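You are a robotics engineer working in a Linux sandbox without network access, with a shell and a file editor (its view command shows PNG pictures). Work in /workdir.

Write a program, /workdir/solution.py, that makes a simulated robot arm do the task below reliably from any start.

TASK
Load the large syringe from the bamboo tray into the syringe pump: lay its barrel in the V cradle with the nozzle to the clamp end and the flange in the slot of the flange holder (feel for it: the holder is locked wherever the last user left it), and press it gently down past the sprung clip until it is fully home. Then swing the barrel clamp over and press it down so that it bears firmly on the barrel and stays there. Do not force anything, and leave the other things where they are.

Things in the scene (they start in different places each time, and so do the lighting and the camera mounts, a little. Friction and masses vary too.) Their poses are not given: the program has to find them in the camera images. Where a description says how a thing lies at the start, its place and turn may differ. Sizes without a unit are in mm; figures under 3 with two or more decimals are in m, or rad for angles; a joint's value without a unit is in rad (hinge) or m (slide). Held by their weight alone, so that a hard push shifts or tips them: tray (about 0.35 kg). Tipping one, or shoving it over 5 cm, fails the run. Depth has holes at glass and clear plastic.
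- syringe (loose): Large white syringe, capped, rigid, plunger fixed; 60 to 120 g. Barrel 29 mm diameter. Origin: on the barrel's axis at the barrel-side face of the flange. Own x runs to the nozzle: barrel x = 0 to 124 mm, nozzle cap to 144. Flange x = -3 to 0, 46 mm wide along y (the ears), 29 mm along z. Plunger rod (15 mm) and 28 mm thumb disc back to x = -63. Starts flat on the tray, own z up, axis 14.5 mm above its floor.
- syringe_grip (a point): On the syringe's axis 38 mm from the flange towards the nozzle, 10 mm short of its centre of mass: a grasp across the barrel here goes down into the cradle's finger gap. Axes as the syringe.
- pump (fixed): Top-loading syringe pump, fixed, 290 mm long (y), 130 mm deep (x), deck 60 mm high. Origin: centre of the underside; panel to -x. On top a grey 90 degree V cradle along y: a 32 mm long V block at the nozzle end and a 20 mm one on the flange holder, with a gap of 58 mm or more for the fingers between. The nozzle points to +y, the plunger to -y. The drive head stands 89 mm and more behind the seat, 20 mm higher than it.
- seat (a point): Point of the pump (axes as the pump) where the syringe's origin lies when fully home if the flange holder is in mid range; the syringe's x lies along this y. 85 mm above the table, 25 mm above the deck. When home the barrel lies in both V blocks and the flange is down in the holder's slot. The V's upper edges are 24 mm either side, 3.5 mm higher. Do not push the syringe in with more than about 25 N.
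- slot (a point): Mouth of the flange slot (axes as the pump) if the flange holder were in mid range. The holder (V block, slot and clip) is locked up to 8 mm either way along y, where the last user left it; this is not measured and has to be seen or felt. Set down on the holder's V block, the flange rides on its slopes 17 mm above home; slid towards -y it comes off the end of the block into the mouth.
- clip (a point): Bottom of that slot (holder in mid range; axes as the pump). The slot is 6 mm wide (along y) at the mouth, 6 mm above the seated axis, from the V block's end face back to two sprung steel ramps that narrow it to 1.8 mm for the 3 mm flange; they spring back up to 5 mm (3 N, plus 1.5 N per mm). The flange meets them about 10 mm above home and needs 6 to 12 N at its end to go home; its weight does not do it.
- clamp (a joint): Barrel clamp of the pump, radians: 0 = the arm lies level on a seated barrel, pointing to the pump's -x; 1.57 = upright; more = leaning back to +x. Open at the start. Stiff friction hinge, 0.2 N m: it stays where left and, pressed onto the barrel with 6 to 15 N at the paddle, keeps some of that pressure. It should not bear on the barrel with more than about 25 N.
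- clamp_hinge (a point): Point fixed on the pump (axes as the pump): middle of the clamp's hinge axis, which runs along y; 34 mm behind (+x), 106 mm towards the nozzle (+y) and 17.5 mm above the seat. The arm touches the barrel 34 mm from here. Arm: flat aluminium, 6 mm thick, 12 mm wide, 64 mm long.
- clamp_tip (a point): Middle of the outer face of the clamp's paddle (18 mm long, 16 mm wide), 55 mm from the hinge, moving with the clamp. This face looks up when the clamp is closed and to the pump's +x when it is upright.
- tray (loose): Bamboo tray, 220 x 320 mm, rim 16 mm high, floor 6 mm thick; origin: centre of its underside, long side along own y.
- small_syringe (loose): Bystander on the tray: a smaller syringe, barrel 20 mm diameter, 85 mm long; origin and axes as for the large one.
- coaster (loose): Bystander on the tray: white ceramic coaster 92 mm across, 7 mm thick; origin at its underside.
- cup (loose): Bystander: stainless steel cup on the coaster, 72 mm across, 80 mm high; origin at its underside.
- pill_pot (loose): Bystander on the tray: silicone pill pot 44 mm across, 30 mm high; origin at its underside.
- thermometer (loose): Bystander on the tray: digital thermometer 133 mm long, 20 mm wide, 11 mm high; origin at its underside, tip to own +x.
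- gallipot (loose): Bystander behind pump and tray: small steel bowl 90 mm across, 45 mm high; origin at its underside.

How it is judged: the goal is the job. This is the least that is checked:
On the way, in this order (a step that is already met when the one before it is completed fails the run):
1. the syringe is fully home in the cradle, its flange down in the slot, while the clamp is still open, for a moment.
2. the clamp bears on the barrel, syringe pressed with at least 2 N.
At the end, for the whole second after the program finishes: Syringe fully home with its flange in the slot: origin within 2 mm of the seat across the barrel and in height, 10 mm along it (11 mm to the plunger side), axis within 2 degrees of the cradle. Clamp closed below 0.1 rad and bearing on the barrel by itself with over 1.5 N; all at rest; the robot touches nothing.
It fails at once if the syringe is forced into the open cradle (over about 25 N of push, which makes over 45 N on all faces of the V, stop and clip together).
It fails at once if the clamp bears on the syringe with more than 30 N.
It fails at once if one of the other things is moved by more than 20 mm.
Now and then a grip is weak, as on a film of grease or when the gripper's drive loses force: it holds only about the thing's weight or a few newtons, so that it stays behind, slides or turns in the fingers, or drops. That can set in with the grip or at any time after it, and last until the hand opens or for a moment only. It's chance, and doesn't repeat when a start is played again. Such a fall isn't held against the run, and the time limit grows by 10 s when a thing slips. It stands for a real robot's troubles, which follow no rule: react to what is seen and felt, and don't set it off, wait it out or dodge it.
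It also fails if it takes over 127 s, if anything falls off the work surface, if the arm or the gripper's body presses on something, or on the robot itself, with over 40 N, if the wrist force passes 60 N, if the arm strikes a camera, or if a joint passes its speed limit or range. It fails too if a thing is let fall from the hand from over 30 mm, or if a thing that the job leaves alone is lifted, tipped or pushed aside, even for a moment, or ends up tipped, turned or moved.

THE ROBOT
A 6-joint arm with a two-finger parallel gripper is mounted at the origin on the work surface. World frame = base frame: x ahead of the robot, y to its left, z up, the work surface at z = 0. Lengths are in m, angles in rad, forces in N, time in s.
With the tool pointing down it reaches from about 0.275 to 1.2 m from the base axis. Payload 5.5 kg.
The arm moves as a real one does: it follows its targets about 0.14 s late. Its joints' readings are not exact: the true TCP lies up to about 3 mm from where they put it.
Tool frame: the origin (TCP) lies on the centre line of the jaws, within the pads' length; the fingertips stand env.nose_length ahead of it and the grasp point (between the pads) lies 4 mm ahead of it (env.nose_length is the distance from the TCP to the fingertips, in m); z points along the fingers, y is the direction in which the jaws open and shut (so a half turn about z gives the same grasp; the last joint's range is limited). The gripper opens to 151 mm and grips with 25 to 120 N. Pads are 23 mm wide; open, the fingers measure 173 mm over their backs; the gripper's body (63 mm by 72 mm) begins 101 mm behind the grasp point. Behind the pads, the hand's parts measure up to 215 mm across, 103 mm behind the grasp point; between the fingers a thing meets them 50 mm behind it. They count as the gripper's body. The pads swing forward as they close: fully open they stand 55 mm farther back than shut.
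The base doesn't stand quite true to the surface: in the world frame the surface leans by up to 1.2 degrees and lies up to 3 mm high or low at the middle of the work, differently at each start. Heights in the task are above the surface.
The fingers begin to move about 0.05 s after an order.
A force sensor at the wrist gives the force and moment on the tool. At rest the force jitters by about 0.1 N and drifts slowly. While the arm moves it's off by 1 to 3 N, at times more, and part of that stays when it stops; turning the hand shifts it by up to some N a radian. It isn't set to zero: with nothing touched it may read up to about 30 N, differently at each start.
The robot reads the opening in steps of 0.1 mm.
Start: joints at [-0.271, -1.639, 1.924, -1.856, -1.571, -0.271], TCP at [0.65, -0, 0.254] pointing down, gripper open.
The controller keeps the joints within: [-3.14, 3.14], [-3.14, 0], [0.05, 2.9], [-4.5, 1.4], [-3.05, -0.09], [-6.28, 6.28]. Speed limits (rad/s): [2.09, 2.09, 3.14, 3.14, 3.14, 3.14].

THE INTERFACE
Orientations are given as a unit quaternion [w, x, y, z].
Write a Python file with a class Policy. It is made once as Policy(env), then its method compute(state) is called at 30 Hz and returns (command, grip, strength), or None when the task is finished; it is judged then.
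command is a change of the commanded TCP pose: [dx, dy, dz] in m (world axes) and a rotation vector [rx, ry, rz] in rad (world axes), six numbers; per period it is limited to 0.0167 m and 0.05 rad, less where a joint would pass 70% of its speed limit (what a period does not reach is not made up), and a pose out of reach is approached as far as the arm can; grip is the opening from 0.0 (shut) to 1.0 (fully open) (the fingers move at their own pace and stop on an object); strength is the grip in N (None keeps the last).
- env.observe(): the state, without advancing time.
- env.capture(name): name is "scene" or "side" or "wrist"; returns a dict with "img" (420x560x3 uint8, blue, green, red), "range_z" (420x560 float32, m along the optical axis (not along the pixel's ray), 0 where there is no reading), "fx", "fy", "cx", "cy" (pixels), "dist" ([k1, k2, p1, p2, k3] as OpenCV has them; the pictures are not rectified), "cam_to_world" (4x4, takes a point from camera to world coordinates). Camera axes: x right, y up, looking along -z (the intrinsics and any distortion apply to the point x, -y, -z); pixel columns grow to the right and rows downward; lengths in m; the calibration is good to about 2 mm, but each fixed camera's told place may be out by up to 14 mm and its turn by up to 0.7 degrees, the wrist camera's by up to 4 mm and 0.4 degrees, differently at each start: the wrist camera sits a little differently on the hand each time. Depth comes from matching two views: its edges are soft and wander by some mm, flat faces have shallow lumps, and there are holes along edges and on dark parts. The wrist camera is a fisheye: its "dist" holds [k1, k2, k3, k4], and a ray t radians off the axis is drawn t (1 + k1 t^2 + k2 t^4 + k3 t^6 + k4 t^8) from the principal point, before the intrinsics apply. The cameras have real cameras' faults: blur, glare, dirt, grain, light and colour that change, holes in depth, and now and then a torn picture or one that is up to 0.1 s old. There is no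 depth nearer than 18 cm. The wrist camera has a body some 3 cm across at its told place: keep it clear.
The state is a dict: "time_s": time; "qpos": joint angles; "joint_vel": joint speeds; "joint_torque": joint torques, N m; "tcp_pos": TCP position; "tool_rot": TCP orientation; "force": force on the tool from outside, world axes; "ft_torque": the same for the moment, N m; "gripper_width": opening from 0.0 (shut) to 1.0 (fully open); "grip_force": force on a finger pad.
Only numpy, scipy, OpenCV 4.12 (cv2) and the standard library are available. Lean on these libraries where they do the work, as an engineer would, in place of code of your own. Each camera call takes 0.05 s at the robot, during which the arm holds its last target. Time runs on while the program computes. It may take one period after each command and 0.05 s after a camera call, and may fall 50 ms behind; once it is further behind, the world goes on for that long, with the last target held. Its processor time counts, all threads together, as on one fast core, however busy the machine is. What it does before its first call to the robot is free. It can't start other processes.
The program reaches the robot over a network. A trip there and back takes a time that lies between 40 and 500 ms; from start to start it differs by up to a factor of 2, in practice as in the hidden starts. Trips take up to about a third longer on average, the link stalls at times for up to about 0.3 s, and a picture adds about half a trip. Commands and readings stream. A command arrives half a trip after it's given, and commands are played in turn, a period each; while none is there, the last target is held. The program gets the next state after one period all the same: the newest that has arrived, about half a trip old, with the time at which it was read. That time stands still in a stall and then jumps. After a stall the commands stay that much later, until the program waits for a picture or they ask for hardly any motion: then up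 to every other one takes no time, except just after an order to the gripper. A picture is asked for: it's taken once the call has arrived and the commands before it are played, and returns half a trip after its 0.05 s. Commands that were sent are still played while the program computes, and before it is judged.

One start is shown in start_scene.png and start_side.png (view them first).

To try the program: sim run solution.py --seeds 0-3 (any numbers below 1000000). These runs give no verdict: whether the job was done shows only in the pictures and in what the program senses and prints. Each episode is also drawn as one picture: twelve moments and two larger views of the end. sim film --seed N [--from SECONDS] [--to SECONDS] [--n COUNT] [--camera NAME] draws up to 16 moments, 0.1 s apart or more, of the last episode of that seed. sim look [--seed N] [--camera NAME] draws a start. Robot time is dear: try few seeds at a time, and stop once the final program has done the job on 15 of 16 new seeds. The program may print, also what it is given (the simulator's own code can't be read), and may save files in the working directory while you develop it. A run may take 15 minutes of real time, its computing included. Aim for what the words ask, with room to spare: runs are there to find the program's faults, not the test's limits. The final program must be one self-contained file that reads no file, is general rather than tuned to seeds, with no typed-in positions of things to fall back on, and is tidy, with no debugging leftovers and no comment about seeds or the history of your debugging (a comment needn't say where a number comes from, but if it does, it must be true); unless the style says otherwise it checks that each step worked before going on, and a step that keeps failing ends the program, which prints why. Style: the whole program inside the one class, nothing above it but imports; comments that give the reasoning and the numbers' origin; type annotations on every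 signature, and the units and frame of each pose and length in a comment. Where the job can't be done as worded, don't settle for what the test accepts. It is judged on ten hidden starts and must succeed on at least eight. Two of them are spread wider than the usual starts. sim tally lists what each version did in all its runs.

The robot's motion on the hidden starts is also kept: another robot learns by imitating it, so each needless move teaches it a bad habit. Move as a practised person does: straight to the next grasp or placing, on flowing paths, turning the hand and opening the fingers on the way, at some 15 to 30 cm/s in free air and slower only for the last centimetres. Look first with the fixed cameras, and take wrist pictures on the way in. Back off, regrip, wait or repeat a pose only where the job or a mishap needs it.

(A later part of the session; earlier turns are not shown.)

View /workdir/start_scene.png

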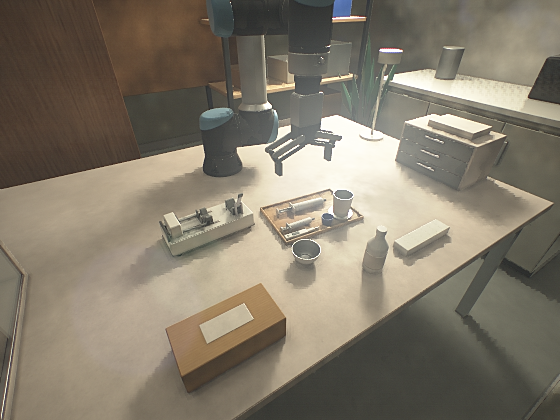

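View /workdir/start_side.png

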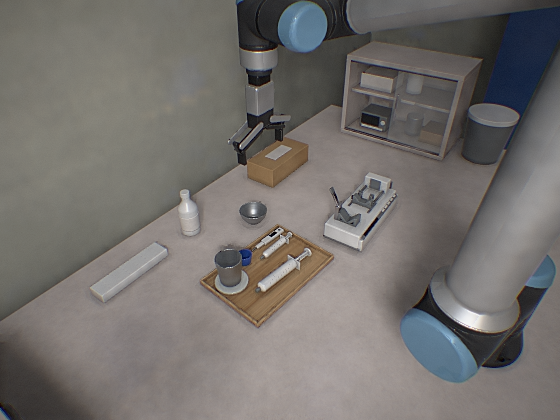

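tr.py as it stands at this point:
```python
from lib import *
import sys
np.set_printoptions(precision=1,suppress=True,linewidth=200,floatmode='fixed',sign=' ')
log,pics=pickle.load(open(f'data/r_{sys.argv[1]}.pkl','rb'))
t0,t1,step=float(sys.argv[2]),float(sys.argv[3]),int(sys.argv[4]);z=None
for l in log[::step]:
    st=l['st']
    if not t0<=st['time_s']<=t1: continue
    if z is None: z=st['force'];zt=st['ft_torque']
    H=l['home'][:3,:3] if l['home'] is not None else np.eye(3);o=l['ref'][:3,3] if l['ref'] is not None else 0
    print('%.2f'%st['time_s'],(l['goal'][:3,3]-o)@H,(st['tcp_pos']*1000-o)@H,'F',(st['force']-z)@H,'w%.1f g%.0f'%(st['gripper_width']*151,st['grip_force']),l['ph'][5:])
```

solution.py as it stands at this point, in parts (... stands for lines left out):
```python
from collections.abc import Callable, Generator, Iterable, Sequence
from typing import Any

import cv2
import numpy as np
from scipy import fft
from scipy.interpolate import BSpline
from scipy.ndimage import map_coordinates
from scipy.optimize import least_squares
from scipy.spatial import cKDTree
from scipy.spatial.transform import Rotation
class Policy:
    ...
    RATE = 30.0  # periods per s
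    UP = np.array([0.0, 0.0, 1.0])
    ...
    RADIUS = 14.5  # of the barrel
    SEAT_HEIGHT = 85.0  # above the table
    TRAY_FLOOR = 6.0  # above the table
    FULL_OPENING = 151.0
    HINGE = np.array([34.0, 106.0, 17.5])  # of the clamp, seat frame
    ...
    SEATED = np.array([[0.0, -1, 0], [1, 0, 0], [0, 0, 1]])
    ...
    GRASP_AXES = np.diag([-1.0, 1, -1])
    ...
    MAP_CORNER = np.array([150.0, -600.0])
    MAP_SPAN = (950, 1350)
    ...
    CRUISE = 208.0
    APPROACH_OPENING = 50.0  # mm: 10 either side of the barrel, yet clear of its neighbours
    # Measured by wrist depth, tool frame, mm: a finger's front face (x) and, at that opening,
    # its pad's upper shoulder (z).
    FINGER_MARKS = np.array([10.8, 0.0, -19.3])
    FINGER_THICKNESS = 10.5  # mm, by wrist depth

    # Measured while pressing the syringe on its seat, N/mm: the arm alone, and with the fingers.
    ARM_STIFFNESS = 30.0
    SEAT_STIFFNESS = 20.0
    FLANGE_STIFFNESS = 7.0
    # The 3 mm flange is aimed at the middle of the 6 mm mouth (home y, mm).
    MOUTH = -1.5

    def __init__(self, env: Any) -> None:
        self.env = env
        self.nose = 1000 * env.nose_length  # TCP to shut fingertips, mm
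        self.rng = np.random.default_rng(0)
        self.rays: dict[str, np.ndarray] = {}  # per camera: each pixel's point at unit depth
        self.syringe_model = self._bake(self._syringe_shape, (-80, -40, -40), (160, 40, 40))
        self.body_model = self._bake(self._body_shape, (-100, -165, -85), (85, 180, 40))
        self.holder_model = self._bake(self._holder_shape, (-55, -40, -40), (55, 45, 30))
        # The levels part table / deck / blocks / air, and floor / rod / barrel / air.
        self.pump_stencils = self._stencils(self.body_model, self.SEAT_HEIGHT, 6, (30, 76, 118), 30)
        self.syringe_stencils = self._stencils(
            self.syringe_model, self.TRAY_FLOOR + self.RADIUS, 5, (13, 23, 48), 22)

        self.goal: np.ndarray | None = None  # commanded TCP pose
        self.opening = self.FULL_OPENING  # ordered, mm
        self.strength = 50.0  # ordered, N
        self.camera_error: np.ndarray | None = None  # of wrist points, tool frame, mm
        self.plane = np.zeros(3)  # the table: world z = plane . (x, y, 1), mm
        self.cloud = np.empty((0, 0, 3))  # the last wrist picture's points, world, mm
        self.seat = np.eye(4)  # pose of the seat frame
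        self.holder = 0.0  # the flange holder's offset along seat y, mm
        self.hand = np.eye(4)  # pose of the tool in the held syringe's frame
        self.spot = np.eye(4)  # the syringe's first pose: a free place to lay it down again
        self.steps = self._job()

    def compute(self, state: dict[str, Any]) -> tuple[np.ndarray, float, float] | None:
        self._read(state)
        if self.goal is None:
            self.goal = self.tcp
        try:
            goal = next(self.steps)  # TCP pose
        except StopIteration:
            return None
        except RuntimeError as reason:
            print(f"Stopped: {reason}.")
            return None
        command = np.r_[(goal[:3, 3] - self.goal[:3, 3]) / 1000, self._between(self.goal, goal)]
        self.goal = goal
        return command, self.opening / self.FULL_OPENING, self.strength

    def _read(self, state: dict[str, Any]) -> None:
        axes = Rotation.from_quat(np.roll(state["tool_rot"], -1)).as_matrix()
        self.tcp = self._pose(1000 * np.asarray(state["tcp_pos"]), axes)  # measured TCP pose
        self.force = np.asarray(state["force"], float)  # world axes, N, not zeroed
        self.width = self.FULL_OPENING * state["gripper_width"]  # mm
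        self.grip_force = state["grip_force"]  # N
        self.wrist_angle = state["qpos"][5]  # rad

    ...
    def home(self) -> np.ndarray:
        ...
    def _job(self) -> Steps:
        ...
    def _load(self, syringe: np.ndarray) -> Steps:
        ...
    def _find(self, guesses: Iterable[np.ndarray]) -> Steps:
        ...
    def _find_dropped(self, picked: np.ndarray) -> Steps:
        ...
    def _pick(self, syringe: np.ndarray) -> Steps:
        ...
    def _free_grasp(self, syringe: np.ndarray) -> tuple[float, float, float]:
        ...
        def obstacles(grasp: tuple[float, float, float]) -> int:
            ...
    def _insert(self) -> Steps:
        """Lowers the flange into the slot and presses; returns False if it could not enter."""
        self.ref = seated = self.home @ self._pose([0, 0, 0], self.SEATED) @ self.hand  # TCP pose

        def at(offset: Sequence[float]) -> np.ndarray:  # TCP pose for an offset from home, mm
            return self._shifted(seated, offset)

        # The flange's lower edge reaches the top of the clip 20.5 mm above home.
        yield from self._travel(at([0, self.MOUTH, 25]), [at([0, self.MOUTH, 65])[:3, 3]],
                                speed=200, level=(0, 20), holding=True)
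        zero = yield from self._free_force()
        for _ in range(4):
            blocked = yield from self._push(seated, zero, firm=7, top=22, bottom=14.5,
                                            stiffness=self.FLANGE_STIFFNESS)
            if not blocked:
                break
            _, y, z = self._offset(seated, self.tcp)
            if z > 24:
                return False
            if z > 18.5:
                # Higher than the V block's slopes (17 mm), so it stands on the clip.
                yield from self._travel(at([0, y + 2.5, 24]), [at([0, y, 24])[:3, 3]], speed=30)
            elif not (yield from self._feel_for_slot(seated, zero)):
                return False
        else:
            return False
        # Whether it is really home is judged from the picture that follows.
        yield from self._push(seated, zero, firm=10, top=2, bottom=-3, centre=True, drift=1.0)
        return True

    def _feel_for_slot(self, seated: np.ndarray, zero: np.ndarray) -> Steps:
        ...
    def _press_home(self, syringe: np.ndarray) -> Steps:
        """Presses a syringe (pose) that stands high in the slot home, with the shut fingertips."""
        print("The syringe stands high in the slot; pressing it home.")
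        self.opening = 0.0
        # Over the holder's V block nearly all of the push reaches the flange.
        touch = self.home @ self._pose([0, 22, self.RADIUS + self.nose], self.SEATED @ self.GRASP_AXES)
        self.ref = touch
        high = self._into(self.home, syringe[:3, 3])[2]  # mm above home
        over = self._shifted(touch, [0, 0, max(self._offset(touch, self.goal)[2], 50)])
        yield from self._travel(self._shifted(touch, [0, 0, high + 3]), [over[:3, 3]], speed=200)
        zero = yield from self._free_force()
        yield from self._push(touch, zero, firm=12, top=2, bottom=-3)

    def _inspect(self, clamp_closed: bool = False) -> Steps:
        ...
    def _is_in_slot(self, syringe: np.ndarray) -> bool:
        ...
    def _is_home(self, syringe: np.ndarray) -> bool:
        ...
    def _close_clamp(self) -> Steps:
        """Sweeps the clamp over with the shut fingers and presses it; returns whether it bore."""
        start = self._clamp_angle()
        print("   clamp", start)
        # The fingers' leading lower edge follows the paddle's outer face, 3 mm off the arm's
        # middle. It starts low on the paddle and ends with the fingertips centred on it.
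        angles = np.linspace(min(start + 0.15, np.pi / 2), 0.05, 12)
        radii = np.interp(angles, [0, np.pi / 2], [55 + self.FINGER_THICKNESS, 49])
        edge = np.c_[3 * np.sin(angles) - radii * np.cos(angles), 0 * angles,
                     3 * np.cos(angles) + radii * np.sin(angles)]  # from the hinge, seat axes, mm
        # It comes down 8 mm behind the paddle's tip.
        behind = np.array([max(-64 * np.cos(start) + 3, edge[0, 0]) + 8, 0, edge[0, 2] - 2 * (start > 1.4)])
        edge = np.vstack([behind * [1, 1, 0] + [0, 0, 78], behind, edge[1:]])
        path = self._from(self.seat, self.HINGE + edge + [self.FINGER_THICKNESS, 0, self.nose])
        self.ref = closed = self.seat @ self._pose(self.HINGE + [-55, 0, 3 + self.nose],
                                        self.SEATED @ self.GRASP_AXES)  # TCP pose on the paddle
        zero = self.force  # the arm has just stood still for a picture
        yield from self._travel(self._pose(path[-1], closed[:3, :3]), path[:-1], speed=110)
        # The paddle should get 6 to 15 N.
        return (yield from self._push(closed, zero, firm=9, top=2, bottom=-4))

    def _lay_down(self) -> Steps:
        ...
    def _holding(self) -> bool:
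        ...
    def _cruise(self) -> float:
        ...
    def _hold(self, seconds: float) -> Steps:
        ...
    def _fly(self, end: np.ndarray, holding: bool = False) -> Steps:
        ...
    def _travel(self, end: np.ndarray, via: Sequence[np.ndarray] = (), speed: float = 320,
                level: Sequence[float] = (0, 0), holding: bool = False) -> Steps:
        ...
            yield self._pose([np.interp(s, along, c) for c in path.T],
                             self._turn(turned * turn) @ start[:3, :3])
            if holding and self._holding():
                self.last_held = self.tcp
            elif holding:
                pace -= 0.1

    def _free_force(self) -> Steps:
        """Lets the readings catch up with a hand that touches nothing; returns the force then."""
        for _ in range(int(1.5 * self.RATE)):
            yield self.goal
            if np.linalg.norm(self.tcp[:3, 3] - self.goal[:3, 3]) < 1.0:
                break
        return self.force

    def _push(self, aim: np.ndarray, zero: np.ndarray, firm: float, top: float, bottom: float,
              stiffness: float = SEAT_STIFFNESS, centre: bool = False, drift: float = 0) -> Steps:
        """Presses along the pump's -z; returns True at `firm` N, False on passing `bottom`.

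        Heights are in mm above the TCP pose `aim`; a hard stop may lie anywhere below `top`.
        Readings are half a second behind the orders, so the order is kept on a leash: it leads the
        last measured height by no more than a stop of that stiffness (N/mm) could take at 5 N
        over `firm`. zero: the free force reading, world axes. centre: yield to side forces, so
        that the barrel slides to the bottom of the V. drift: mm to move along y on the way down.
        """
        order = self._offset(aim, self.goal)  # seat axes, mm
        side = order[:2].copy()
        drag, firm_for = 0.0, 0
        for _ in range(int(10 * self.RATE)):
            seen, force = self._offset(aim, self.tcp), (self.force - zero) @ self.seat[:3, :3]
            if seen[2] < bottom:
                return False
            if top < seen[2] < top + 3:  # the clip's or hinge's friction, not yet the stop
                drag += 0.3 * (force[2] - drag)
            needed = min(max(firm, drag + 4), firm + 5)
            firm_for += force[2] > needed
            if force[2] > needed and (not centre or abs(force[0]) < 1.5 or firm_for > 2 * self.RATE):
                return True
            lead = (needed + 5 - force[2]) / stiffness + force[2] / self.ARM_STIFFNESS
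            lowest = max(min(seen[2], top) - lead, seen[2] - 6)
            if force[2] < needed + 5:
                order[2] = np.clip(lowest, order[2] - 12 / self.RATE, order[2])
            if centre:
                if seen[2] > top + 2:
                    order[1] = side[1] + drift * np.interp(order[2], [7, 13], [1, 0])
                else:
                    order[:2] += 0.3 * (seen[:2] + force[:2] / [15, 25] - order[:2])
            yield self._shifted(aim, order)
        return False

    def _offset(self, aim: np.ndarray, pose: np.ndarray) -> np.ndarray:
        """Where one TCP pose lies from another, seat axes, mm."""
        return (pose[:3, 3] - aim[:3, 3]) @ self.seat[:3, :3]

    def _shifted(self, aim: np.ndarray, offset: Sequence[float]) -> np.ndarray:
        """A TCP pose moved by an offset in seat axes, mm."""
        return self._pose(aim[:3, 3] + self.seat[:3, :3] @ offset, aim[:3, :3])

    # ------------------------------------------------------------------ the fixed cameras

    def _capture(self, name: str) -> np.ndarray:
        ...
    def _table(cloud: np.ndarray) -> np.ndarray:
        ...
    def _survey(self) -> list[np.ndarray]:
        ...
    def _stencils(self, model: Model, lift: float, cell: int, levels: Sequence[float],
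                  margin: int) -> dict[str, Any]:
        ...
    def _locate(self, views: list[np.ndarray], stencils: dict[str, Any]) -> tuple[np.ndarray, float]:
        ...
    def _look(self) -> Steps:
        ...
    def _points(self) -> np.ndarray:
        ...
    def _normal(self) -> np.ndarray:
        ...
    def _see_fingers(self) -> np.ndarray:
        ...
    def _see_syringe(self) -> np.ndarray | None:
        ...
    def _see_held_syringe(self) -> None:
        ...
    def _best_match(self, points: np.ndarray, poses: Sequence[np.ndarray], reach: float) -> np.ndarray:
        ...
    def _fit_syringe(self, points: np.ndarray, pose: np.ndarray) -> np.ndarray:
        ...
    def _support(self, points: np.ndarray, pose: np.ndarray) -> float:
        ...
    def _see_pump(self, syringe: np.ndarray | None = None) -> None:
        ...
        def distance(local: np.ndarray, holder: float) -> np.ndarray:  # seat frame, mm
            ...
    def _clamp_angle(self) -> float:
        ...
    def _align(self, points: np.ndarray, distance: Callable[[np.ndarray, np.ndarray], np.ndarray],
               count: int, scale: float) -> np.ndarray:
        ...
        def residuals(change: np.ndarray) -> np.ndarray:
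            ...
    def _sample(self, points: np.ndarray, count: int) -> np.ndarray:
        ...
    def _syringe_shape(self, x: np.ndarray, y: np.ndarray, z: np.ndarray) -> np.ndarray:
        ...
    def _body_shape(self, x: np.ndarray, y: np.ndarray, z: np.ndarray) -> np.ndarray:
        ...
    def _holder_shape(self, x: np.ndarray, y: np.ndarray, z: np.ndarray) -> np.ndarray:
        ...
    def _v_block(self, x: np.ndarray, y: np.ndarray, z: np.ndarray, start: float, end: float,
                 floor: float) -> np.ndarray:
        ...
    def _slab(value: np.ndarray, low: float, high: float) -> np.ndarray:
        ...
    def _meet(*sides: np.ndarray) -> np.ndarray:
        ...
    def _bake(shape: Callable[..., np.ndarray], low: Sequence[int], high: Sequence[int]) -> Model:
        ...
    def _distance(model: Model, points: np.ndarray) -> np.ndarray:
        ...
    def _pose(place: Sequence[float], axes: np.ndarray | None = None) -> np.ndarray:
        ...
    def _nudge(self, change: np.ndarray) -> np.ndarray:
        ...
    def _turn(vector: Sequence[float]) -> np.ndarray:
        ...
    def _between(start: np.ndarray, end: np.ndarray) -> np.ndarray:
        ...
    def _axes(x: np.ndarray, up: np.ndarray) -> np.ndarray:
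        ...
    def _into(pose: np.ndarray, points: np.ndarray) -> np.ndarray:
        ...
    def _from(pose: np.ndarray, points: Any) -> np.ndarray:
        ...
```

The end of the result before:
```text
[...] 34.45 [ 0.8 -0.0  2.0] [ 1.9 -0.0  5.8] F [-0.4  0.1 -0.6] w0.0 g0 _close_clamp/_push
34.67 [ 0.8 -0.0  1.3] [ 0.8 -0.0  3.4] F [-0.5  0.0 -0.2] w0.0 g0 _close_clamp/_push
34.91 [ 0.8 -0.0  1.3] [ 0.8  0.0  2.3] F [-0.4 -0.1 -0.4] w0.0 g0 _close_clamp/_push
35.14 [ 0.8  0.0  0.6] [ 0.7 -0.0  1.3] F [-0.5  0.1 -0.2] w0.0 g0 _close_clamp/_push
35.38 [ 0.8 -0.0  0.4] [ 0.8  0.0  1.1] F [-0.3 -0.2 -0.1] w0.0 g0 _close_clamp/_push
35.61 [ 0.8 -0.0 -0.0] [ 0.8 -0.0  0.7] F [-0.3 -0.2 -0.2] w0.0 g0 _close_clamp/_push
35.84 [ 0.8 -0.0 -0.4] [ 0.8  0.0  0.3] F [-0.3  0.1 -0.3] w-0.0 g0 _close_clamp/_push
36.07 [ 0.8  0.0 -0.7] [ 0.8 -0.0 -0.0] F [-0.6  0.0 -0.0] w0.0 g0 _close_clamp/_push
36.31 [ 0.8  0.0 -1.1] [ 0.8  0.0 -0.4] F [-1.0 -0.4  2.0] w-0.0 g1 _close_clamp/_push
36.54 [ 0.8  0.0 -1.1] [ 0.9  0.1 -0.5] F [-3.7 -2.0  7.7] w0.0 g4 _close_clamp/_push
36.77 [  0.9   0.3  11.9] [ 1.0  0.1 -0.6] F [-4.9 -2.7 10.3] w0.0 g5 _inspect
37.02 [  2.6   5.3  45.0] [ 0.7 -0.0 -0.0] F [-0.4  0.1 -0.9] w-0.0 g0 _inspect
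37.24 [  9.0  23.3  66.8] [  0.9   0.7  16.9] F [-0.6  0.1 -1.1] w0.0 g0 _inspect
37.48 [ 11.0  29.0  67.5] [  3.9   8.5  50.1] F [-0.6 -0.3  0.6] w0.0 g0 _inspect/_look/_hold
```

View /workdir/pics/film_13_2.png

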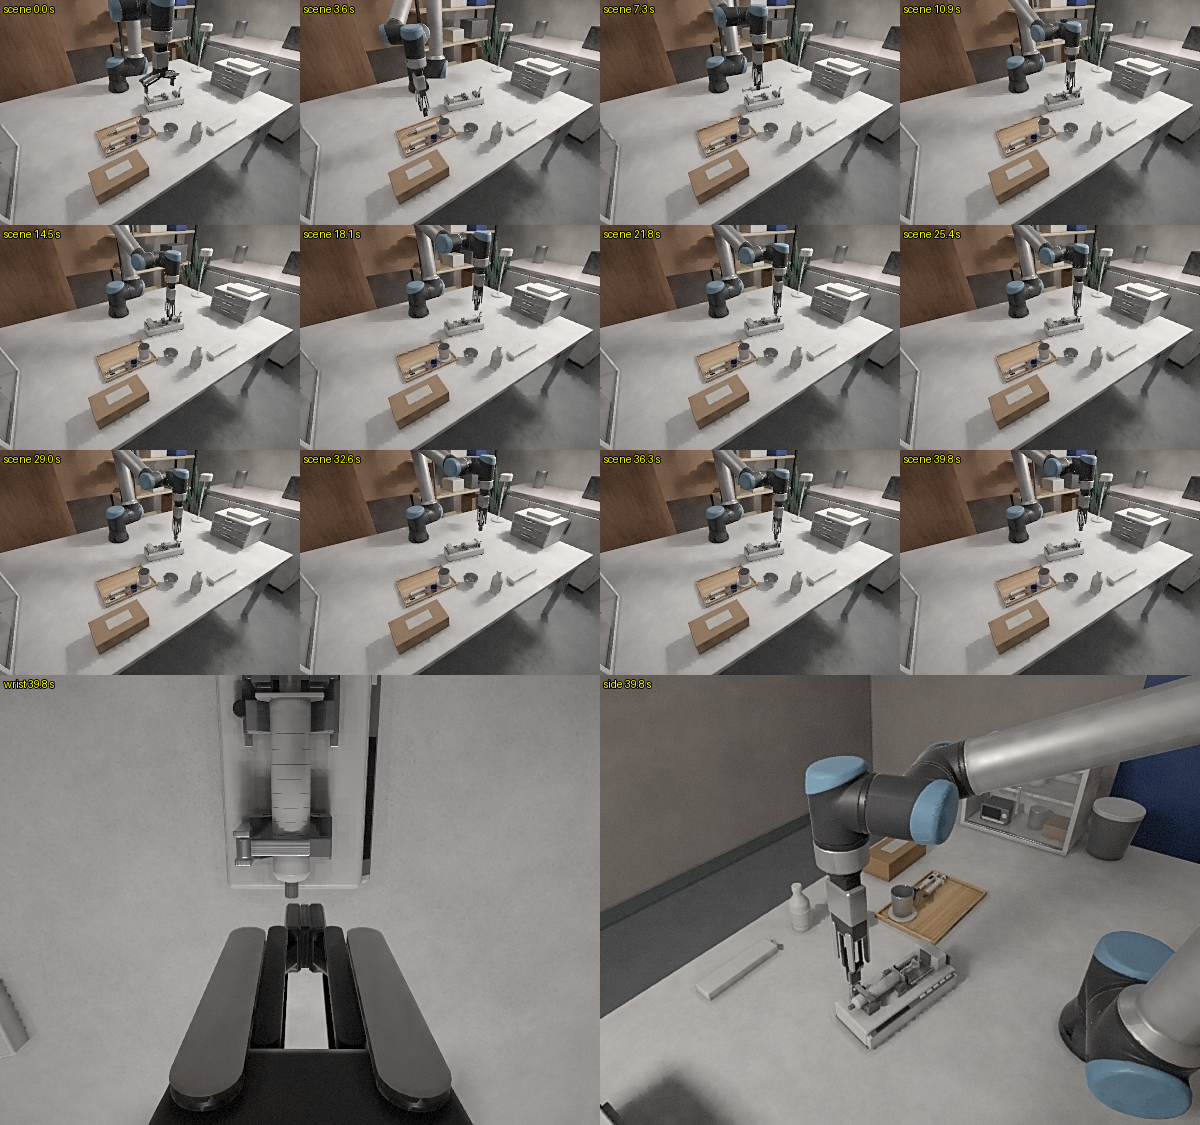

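```bash
cd /workdir; python3 - <<'E'
s=open('solution.py').read()
a=s.index("    def _free_force(");b=s.index("    def _offset(")
s=s[:a]+'''    def _push(self, aim: np.ndarray, zero: np.ndarray, firm: float, top: float, bottom: float,
              stiffness: float = SEAT_STIFFNESS, centre: bool = False) -> Steps:
        """Presses along the pump's -z; returns True at `firm` N, False on passing `bottom`.

        Heights are in mm above the TCP pose `aim`; a hard stop may lie anywhere below `top`.
        The force that is read belongs to an older order, so the newest one is kept on a leash: it
        leads that older one by no more than a stop of this stiffness (N/mm) takes at 4 N over
        `firm`. zero: the free force reading, world axes, N. centre: give way to side forces, so
        that the barrel slides to the bottom of the V.
        """
        order = self._offset(aim, self.goal)  # seat axes, mm
        start = order.copy()
        drag, firm_for = 0.0, 0
        for _ in range(int(8 * self.RATE)):
            felt = self._offset(aim, self._felt_goal())  # seat axes, mm
            force = (self.force - zero) @ self.seat[:3, :3]  # seat axes, N
            if top < felt[2] < top + 3:  # the clip's or the hinge's friction, not yet the stop
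                drag += 0.3 * (force[2] - drag)
            needed = np.clip(drag + 4, firm, firm + 5)
            firm_for += force[2] > needed
            if force[2] > needed and (not centre or abs(force[0]) < 2 or firm_for > 2 * self.RATE):
                return True
            if max(felt[2], self._offset(aim, self.tcp)[2]) < bottom:
                return False
            lowest = min(felt[2], top) - (needed + 4 - force[2]) / stiffness
            order[2] = np.clip(lowest, order[2] - 13 / self.RATE, order[2])  # 13 mm/s at most
            if centre and felt[2] > top + 3:
                # Follow the narrowing slot, but stop short of the V block's rigid end face.
                order[1] = start[1] + np.interp(order[2], [7, 13], [0.9, 0])
            elif centre:
                order[:2] += 0.3 * (felt[:2] + force[:2] / [16, 25] - order[:2])  # N/mm
            yield self._shifted(aim, order)
        return False

    def _felt_goal(self) -> np.ndarray:
        """The commanded TCP pose that the newest readings belong to."""
        return next((goal for time, goal in reversed(self.orders) if time <= self.time - self.DELAY),
                    self.orders[0][1])

'''+s[b:]
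s=s.replace("""    # Measured while pressing the syringe on its seat, N/mm: the arm alone, and with the fingers.
    ARM_STIFFNESS = 30.0
""","""    # From an order to its effect in the readings: a network trip and the arm's 0.14 s, as measured.
    DELAY = 0.5
    # Measured while pressing, N per mm of order: on the seated barrel, and on the overhanging flange.
""")
s=s.replace("""        self.goal = goal
""","""        self.goal = goal
        self.orders.append((self.time, goal))
""").replace("""        self.force = np.asarray""","""        self.time = state["time_s"]
        self.force = np.asarray""").replace("""        self.opening = self.FULL_OPENING  # o""","""        self.orders: deque[tuple[float, np.ndarray]] = deque(maxlen=60)  # (reading's time, goal)
        self.opening = self.FULL_OPENING  # o""").replace("from collections.abc","from collections import deque\nfrom collections.abc")
s=s.replace("""        # The flange's lower edge reaches""","""        zero = self.force  # the arm has just stood still for a picture
        # The flange's lower edge reaches""").replace("""        zero = yield from self._free_force()
        for _ in range(4):""","""        for _ in range(4):""").replace("""        zero = yield from self._free_force()
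        yield from self._push(touch""","""        yield from self._push(touch""").replace("""        high = self._into(self.home""","""        zero = self.force  # the arm has just stood still for a picture
        high = self._into(self.home""")
s=s.replace("at([0, self.MOUTH, 25])","at([0, self.MOUTH, 23.5])").replace("firm=7, top=22, bottom=14.5","firm=7, top=21.5, bottom=15").replace("firm=10, top=2, bottom=-3, centre=True, drift=1.0","firm=10, top=1.4, bottom=-3, centre=True").replace("firm=9, top=2, bottom=-4","firm=9, top=0.5, bottom=-4").replace("np.pi / 2), 0.05, 12)","np.pi / 2), 0.03, 12)")
open('solution.py','w').write(s)
E
cat > miss.py <<'E'

_B2 = Policy
class Policy(_B2):
    def _insert(s):
        s.MOUTH = {'3680':2.5,'7462':-4.5,'0013':-7.5}[s.tag]
        r = yield from super()._insert()
        return r
E
cat solution.py hook.py miss.py > dev.py; sim run dev.py --seeds 0-2 | grep -v -E 'support|paddle|locate|fingers|drawn'; for t in 3680 7462; do python3 tr.py $t 9.5 19 6; done
```

```text
seed 0: ran (35.71 s, 1.11 s of it while the program computed)
  peaks (forces smoothed over 0.04 s; joint_speed as a share of its limit): {'wrist_N': 22.87, 'joint_speed': 0.32}
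  printed:
    TAG 3680
       ends [ 209.81 -477.71  -61.98  170.77 -380.24  -60.92]
       pump [1.5  5.97 8.11] [ 0.56 -0.7  -0.03] 4.721147804081663 0.7703125 446
       hand [38.71  0.01 13.21] [ 0.83 -0.29 -0.07] 3024
       pump [ 0.38 -0.29 -0.76] [ 0.05 -0.03  0.06] 7.164767242364793 0.74625 464
       ends [ -0.04  -0.01   5.86  -0.2  104.88   0.89]
    The syringe stands high in the slot; pressing it home.
       pump [-0.17 -0.11  0.03] [-0.04  0.11 -0.09] 7.035688522382074 0.7459375 444
       ends [ -0.06   0.14   0.04  -0.39 105.14   0.26]
       clamp 2.0387727109177556
       pump [0.34 0.75 0.46] [ 0.11  0.08 -0.17] 6.896269401519677 0.6640625 606
       ends [ -0.24   0.8    0.05  -1.1  105.8    0.35]
    Done: the syringe is home and the clamp is pressed on it.
seed 1: ran (28.42 s, 0.88 s of it while the program computed)
  peaks (forces smoothed over 0.04 s; joint_speed as a share of its limit): {'wrist_N': 12.26, 'joint_speed': 0.53}
  printed:
    TAG 7462
       ends [ 34.6  329.35 -60.9   47.5  433.56 -60.86]
       pump [0.18 0.94 3.54] [0.03 0.55 3.62] -3.00114159292609 0.7675 508
       hand [38.02  0.61 13.09] [ 0.58 -0.19  0.16] 2871
       pump [ 0.55 -0.39 -0.24] [ 0.08  0.06 -0.09] -0.47621336437668826 0.7346875 533
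       ends [ -0.08   1.14   0.27  -0.15 106.14  -0.02]
       clamp 1.8934548532466238
       pump [0.2  0.89 0.22] [-0.22 -0.03 -0.06] -0.48110084133363185 0.666875 555
       ends [ -0.37   0.48   0.27  -0.46 105.48   0.26]
    Done: the syringe is home and the clamp is pressed on it.
seed 2: ran (35.32 s, 1.11 s of it while the program computed)
  peaks (forces smoothed over 0.04 s; joint_speed as a share of its limit): {'wrist_N': 12.76, 'joint_speed': 0.32}
  printed:
    TAG 0013
       ends [ 177.81 -399.6   -66.04  160.41 -296.06  -64.86]
       pump [-4.78 -6.38  3.64] [ 0.79 -0.61  1.14] 6.470300162363412 0.76875 522
       hand [37.61 -0.08 15.17] [ 0.92 -2.77  0.21] 2997
    The flange did not enter the slot; looking again.
       pump [ 0.21  0.03 -0.11] [ 0.03  0.12 -0.12] 6.383080886963965 0.7715625 495
       hand [37.49 -0.24 15.32] [ 0.79 -2.81  0.11] 3024
       pump [-0.3  -0.14  0.16] [-0.05  0.1   0.1 ] 6.503075179409749 0.756875 413
       ends [  0.14  -1.22   0.35  -0.06 103.78   0.22]
       clamp 1.9326827928148904
       pump [ 0.8   0.22 -0.18] [-0.09  0.3   0.11] 5.933893369449979 0.6959375 609
       ends [ -0.61   0.07   0.13  -0.3  105.07   0.47]
    Done: the syringe is home and the clamp is pressed on it.
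3 run
9.78 [-0.3  7.4 88.1] [ -0.5   9.7 101.0] F [ 0.0  0.0  0.0] w25.5 g51 _load/_insert/_insert/_travel
9.97 [-0.1  4.0 59.9] [ -0.5   9.7 101.0] F [ 0.0  0.1 -0.1] w25.5 g51 _load/_insert/_insert/_travel
10.17 [-0.0  2.6 33.0] [-0.3  9.3 98.4] F [-0.1  0.9  0.7] w25.5 g51 _load/_insert/_insert/_travel
10.37 [  0.0   2.5  23.1] [-0.0  6.4 79.9] F [ 0.2 -0.1  0.1] w27.4 g23 _load/_insert/_insert/_push
10.57 [-0.0  2.5 20.5] [  0.0   3.5  50.3] F [ 0.2 -0.2 -0.1] w27.5 g22 _load/_insert/_insert/_push
10.77 [  0.0   2.5  19.8] [-0.2  2.5 29.2] F [-0.3 -0.0 -1.0] w27.5 g22 _load/_insert/_insert/_push
10.97 [  0.0   2.5  19.8] [-0.1  2.4 22.5] F [ 0.2  0.5 -0.5] w27.5 g22 _load/_insert/_insert/_push
11.17 [  0.0   2.5  18.3] [-0.1  2.4 20.1] F [-0.3  0.2 -0.5] w27.5 g22 _load/_insert/_insert/_push
11.37 [  0.0   2.5  18.2] [-0.1  2.5 19.8] F [-0.2  0.2 -0.3] w27.5 g22 _load/_insert/_insert/_push
11.56 [  0.0   2.5  17.7] [-0.0  2.5 19.3] F [-0.1  0.1 -0.2] w27.5 g22 _load/_insert/_insert/_push
11.78 [  0.0   2.5  16.6] [-0.1  2.5 18.2] F [ 0.2  0.4 -0.2] w27.5 g22 _load/_insert/_insert/_push
11.97 [  0.0   2.5  16.6] [-0.1  2.5 18.1] F [ 0.3  0.1 -0.3] w27.5 g22 _load/_insert/_insert/_push
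12.17 [  0.0   2.5  15.2] [-0.1  2.5 17.0] F [ 0.0  0.3 -0.4] w27.5 g22 _load/_insert/_insert/_push
12.38 [  0.0   2.5  15.0] [-0.1  2.5 16.5] F [-0.1  0.5 -0.4] w27.5 g21 _load/_insert/_insert/_push
12.57 [  0.0   2.5  14.5] [-0.0  2.5 16.2] F [-0.1  0.7 -0.2] w27.5 g21 _load/_insert/_insert/_push
12.78 [  0.0   2.5  13.4] [-0.1  2.5 15.1] F [-0.1  0.5 -0.3] w27.5 g21 _load/_insert/_insert/_push
12.97 [-0.0  2.8 11.2] [-0.1  2.5 14.9] F [ 0.1  0.6 -0.2] w27.5 g21 _load/_insert/_insert/_push
13.17 [ 0.0  3.2  8.6] [-0.0  2.5 14.1] F [ 0.0  0.6  0.0] w27.5 g20 _load/_insert/_insert/_push
13.37 [ 0.0  3.4  6.0] [-0.1  2.6 12.9] F [-1.5 -0.1  2.3] w27.5 g20 _load/_insert/_insert/_push
13.57 [ 0.0  3.4  3.4] [-0.1  2.8 10.4] F [-0.8 -0.6  0.7] w27.5 g20 _load/_insert/_insert/_push
13.77 [ 0.0  3.4  0.9] [-0.1  3.3  8.0] F [-1.9  0.2  3.3] w27.5 g21 _load/_insert/_insert/_push
13.97 [ 0.0  3.4  0.9] [-0.1  3.5  5.3] F [-2.7  0.3  3.9] w27.5 g23 _load/_insert/_insert/_push
14.18 [-0.2  3.3  0.9] [-0.0  3.4  2.9] F [-6.0 -4.3 12.3] w25.6 g55 _load/_insert/_insert/_push
14.37 [-0.5  3.1  0.6] [-0.1  3.3  1.4] F [-7.6 -7.4 13.6] w25.6 g56 _load/_insert/_insert/_push
14.57 [-0.5  3.1  0.6] [-0.2  3.2  1.1] F [-7.1 -7.9 14.8] w25.6 g56 _load/_insert/_insert/_push
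14.77 [-0.6  3.0  0.4] [-0.2  3.2  1.1] F [-4.4 -5.8 11.9] w25.6 g55 _load/_insert/_insert/_push
14.97 [-0.8  2.9  0.3] [-0.2  3.1  1.1] F [-4.8 -6.1 14.0] w25.6 g56 _load/_insert/_insert/_push
15.17 [-0.8  2.9  0.3] [-0.3  3.1  1.1] F [-4.6 -5.9 14.0] w25.6 g56 _load/_insert/_insert/_push
15.38 [-1.0  2.8  0.1] [-0.3  3.1  1.0] F [-4.2 -5.5 14.9] w25.6 g56 _load/_insert/_insert/_push
15.57 [-1.0  2.7  0.1] [-0.4  3.0  0.9] F [-3.7 -4.8 14.3] w25.6 g56 _load/_insert/_insert/_push
15.77 [-1.1  2.7  0.0] [-0.4  3.0  0.9] F [-3.2 -4.5 14.1] w25.6 g56 _load/_insert/_insert/_push
15.97 [-1.2  2.6 -0.2] [-0.5  3.0  0.8] F [-3.3 -3.3 13.2] w25.6 g56 _load/_insert/_insert/_push
16.18 [-1.2  2.6 -0.2] [-0.5  3.0  0.7] F [-3.0 -3.1 13.3] w25.6 g56 _load/_insert/_insert/_push
16.37 [-1.3  2.5 -0.3] [-0.6  2.9  0.7] F [-3.1 -3.1 13.6] w25.6 g56 _load/_insert/_insert/_push
16.57 [-1.4  2.5 -0.5] [-0.6  2.9  0.5] F [-3.2 -2.9 14.2] w25.6 g56 _load/_insert/_insert/_push
16.77 [-1.4  2.5 -0.5] [-0.7  2.9  0.5] F [-2.8 -2.6 13.4] w25.6 g56 _load/_insert/_insert/_push
16.98 [-1.5  2.4 -0.6] [-0.7  2.9  0.4] F [-2.7 -2.5 13.9] w25.6 g56 _load/_insert/_insert/_push
17.18 [-1.6  2.4 -0.7] [-0.8  2.9  0.3] F [-2.5 -2.3 14.1] w25.6 g56 _load/_insert/_insert/_push
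17.38 [-1.6  2.4 -0.8] [-0.8  2.9  0.3] F [-2.3 -2.4 14.0] w25.6 g56 _load/_insert/_insert/_push
17.57 [-1.7  2.3 -0.9] [-0.8  2.8  0.2] F [-2.5 -2.4 14.2] w25.6 g56 _load/_insert/_insert/_push
17.77 [-1.7  2.3 -1.0] [-0.8  2.8  0.1] F [-2.0 -2.1 14.2] w25.6 g56 _load/_insert/_insert/_push
17.98 [-1.8  2.3 -1.1] [-0.9  2.8  0.1] F [-2.2 -2.2 14.5] w25.6 g56 _load/_insert/_insert/_push
18.17 [-1.8  2.2 -1.2] [-0.9  2.8 -0.0] F [-1.7 -1.9 14.2] w25.6 g56 _load/_insert/_insert/_push
18.37 [-1.8  2.2 -1.2] [-0.9  2.8 -0.1] F [-1.7 -2.2 14.4] w25.6 g56 _load/_insert/_insert/_push
18.57 [-1.9  2.2 -1.4] [-0.9  2.8 -0.2] F [-1.6 -2.1 14.7] w25.6 g56 _load/_insert/_insert/_push
18.77 [-1.9  2.2 -1.4] [-0.9  2.7 -0.2] F [-1.6 -2.2 14.9] w25.6 g56 _load/_hold
18.98 [-1.8  2.2  4.9] [-1.0  2.7 -0.3] F [-1.5 -2.2 14.7] w25.6 g56 _load/_inspect
9.57 [ 0.0 -4.5 19.8] [ 0.0 -4.0 32.8] F [ 0.0  0.0  0.0] w25.5 g51 _load/_insert/_insert/_push
9.78 [ 0.0 -4.5 19.8] [-0.1 -4.3 23.4] F [-0.6 -0.4  0.4] w25.5 g51 _load/_insert/_insert/_push
9.97 [ 0.0 -4.5 19.1] [-0.0 -4.4 20.6] F [-0.7  0.1  1.5] w25.5 g51 _load/_insert/_insert/_push
10.18 [ 0.0 -4.5 18.7] [ 0.1 -4.6 20.0] F [-0.7  0.1  4.0] w25.5 g51 _load/_insert/_insert/_push
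10.38 [ 0.0 -4.5 18.7] [ 0.2 -4.7 19.9] F [-0.6  0.3  4.9] w25.5 g51 _load/_insert/_insert/_push
10.57 [-0.0 -4.5 20.9] [ 0.3 -4.8 19.3] F [-1.2  1.4  8.4] w25.5 g51 _load/_insert/_insert/_travel
10.78 [-0.0 -2.3 24.0] [ 0.3 -4.9 19.2] F [-1.0  1.6  8.4] w25.5 g51 _load/_insert/_insert/_travel
10.97 [ 0.0 -2.4 23.6] [ 0.2 -4.8 19.8] F [ 0.1 -1.4  4.0] w25.5 g51 _load/_insert/_insert/_push
11.18 [ 0.0 -2.4 21.0] [ 0.0 -3.3 23.0] F [-0.2 -0.5  0.6] w25.5 g51 _load/_insert/_insert/_push
11.38 [ 0.0 -2.4 19.9] [-0.0 -2.7 23.9] F [ 0.1 -0.6  0.4] w25.5 g51 _load/_insert/_insert/_push
11.57 [ 0.0 -2.4 19.9] [-0.0 -2.4 22.2] F [-0.2 -0.7  0.2] w25.5 g51 _load/_insert/_insert/_push
11.78 [ 0.0 -2.4 18.3] [-0.1 -2.3 20.1] F [-0.1 -0.5 -0.1] w25.5 g51 _load/_insert/_insert/_push
11.98 [ 0.0 -2.4 18.3] [-0.0 -2.3 19.8] F [-0.2 -0.7  0.0] w25.5 g51 _load/_insert/_insert/_push
12.18 [ 0.0 -2.4 17.8] [-0.0 -2.3 19.1] F [-0.5 -0.6  0.1] w25.5 g51 _load/_insert/_insert/_push
12.38 [ 0.0 -2.4 16.7] [-0.0 -2.3 18.3] F [-0.3 -0.7  0.2] w25.5 g51 _load/_insert/_insert/_push
12.57 [ 0.0 -2.4 16.7] [-0.0 -2.3 18.2] F [-0.3 -0.4  0.8] w25.5 g51 _load/_insert/_insert/_push
12.78 [ 0.0 -2.4 15.5] [-0.0 -2.1 16.8] F [-0.4  2.4  2.2] w25.5 g51 _load/_insert/_insert/_push
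12.97 [ 0.0 -2.4 15.4] [-0.0 -2.1 16.6] F [-0.3  2.5  2.3] w25.5 g51 _load/_insert/_insert/_push
13.18 [ 0.0 -2.4 15.2] [ 0.0 -2.1 16.2] F [-0.4  2.9  2.7] w25.5 g51 _load/_insert/_insert/_push
13.38 [ 0.0 -2.4 14.2] [-0.0 -2.1 15.4] F [-0.2  3.3  2.9] w25.5 g51 _load/_insert/_insert/_push
13.57 [ 0.0 -2.4 14.1] [-0.0 -2.1 15.3] F [-0.4  3.3  3.0] w25.5 g51 _load/_insert/_insert/_push
13.78 [ 0.0 -2.4 13.1] [ 0.0 -2.0 14.4] F [ 0.0  3.8  2.8] w25.5 g51 _load/_insert/_insert/_push
13.97 [ 0.0 -2.0 10.5] [-0.0 -2.0 14.1] F [ 0.1  3.6  3.1] w25.5 g51 _load/_insert/_insert/_push
14.18 [ 0.0 -1.6  7.9] [ 0.0 -2.0 13.8] F [-0.0  4.0  3.4] w25.5 g51 _load/_insert/_insert/_push
14.38 [ 0.0 -1.5  5.3] [ 0.0 -1.8 11.7] F [-0.4  4.7  3.7] w25.5 g51 _load/_insert/_insert/_push
14.57 [ 0.0 -1.5  2.7] [ 0.0 -1.3  9.1] F [-0.2  5.5  3.8] w25.5 g51 _load/_insert/_insert/_push
14.78 [ 0.0 -1.5  0.7] [-0.1 -0.8  6.2] F [ 0.0  4.8  0.7] w25.5 g51 _load/_insert/_insert/_push
14.97 [ 0.0 -1.4  0.7] [-0.1 -0.8  3.6] F [ 0.1  4.9  1.5] w25.5 g51 _load/_insert/_insert/_push
15.18 [ 0.0 -1.3  0.7] [-0.1 -0.8  1.2] F [ 0.0  4.8  1.2] w25.5 g51 _load/_insert/_insert/_push
15.38 [-0.0 -1.2  0.1] [-0.1 -0.8  0.5] F [-1.2  5.7  3.8] w25.5 g51 _load/_insert/_insert/_push
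15.58 [-0.1 -1.1  0.1] [-0.1 -0.8  0.5] F [-1.5  4.6  3.4] w25.5 g51 _load/_insert/_insert/_push
15.77 [-0.2 -1.0  0.0] [-0.1 -0.8  0.2] F [-3.9  6.5  8.7] w25.5 g52 _load/_insert/_insert/_push
15.97 [-0.3 -0.9 -0.1] [-0.2 -0.8  0.1] F [-4.5  6.5  9.6] w25.5 g52 _load/_insert/_insert/_push
16.18 [-0.3 -0.9 -0.1] [-0.2 -0.8  0.1] F [-4.3  5.5  9.3] w25.5 g52 _load/_insert/_insert/_push
16.38 [-0.4 -0.8 -0.3] [-0.3 -0.8  0.1] F [-4.1  5.4 10.7] w25.5 g52 _load/_insert/_insert/_push
16.57 [-0.5 -0.7 -0.3] [-0.3 -0.8  0.1] F [-3.7  4.9 10.4] w25.5 g52 _load/_insert/_insert/_push
16.77 [-0.5 -0.6 -0.4] [-0.3 -0.8  0.0] F [-3.7  4.7 11.3] w25.5 g52 _load/_insert/_insert/_push
16.98 [-0.6 -0.6 -0.5] [-0.3 -0.8  0.0] F [-3.1  4.1 10.6] w25.5 g52 _load/_insert/_insert/_push
17.18 [-0.7 -0.5 -0.5] [-0.3 -0.8  0.0] F [-3.2  4.1 11.0] w25.5 g52 _load/_insert/_insert/_push
17.38 [-0.7 -0.4 -0.6] [-0.4 -0.8 -0.0] F [-3.1  3.9 11.7] w25.5 g52 _load/_insert/_insert/_push
17.57 [-0.8 -0.4 -0.7] [-0.4 -0.8 -0.0] F [-2.7  3.5 11.1] w25.5 g52 _load/_insert/_insert/_push
17.77 [-0.8 -0.4 -0.7] [-0.4 -0.7 -0.0] F [-2.6  3.2 11.8] w25.5 g52 _load/_insert/_insert/_push
17.98 [-0.9 -0.3 -0.8] [-0.4 -0.7 -0.1] F [-2.4  3.0 12.2] w25.5 g52 _load/_insert/_insert/_push
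18.18 [-0.9 -0.3 -0.8] [-0.5 -0.7 -0.1] F [-2.2  2.8 12.1] w25.5 g52 _load/_hold
18.37 [-0.8 -0.2  5.7] [-0.5 -0.7 -0.1] F [-2.0  2.6 12.6] w25.5 g52 _load/_inspect
18.57 [  1.8   2.0  34.2] [-0.9 -0.3 -0.7] F [-0.4 -0.4  0.7] w49.8 g0 _load/_inspect
18.77 [ 15.2  13.1  72.3] [-1.0 -0.1  0.9] F [-0.6 -0.3 -0.2] w50.0 g0 _load/_inspect
18.98 [ 42.9  36.2  98.2] [  0.1   0.7  18.9] F [-0.4 -0.2  0.1] w50.0 g0 _load/_inspect
```

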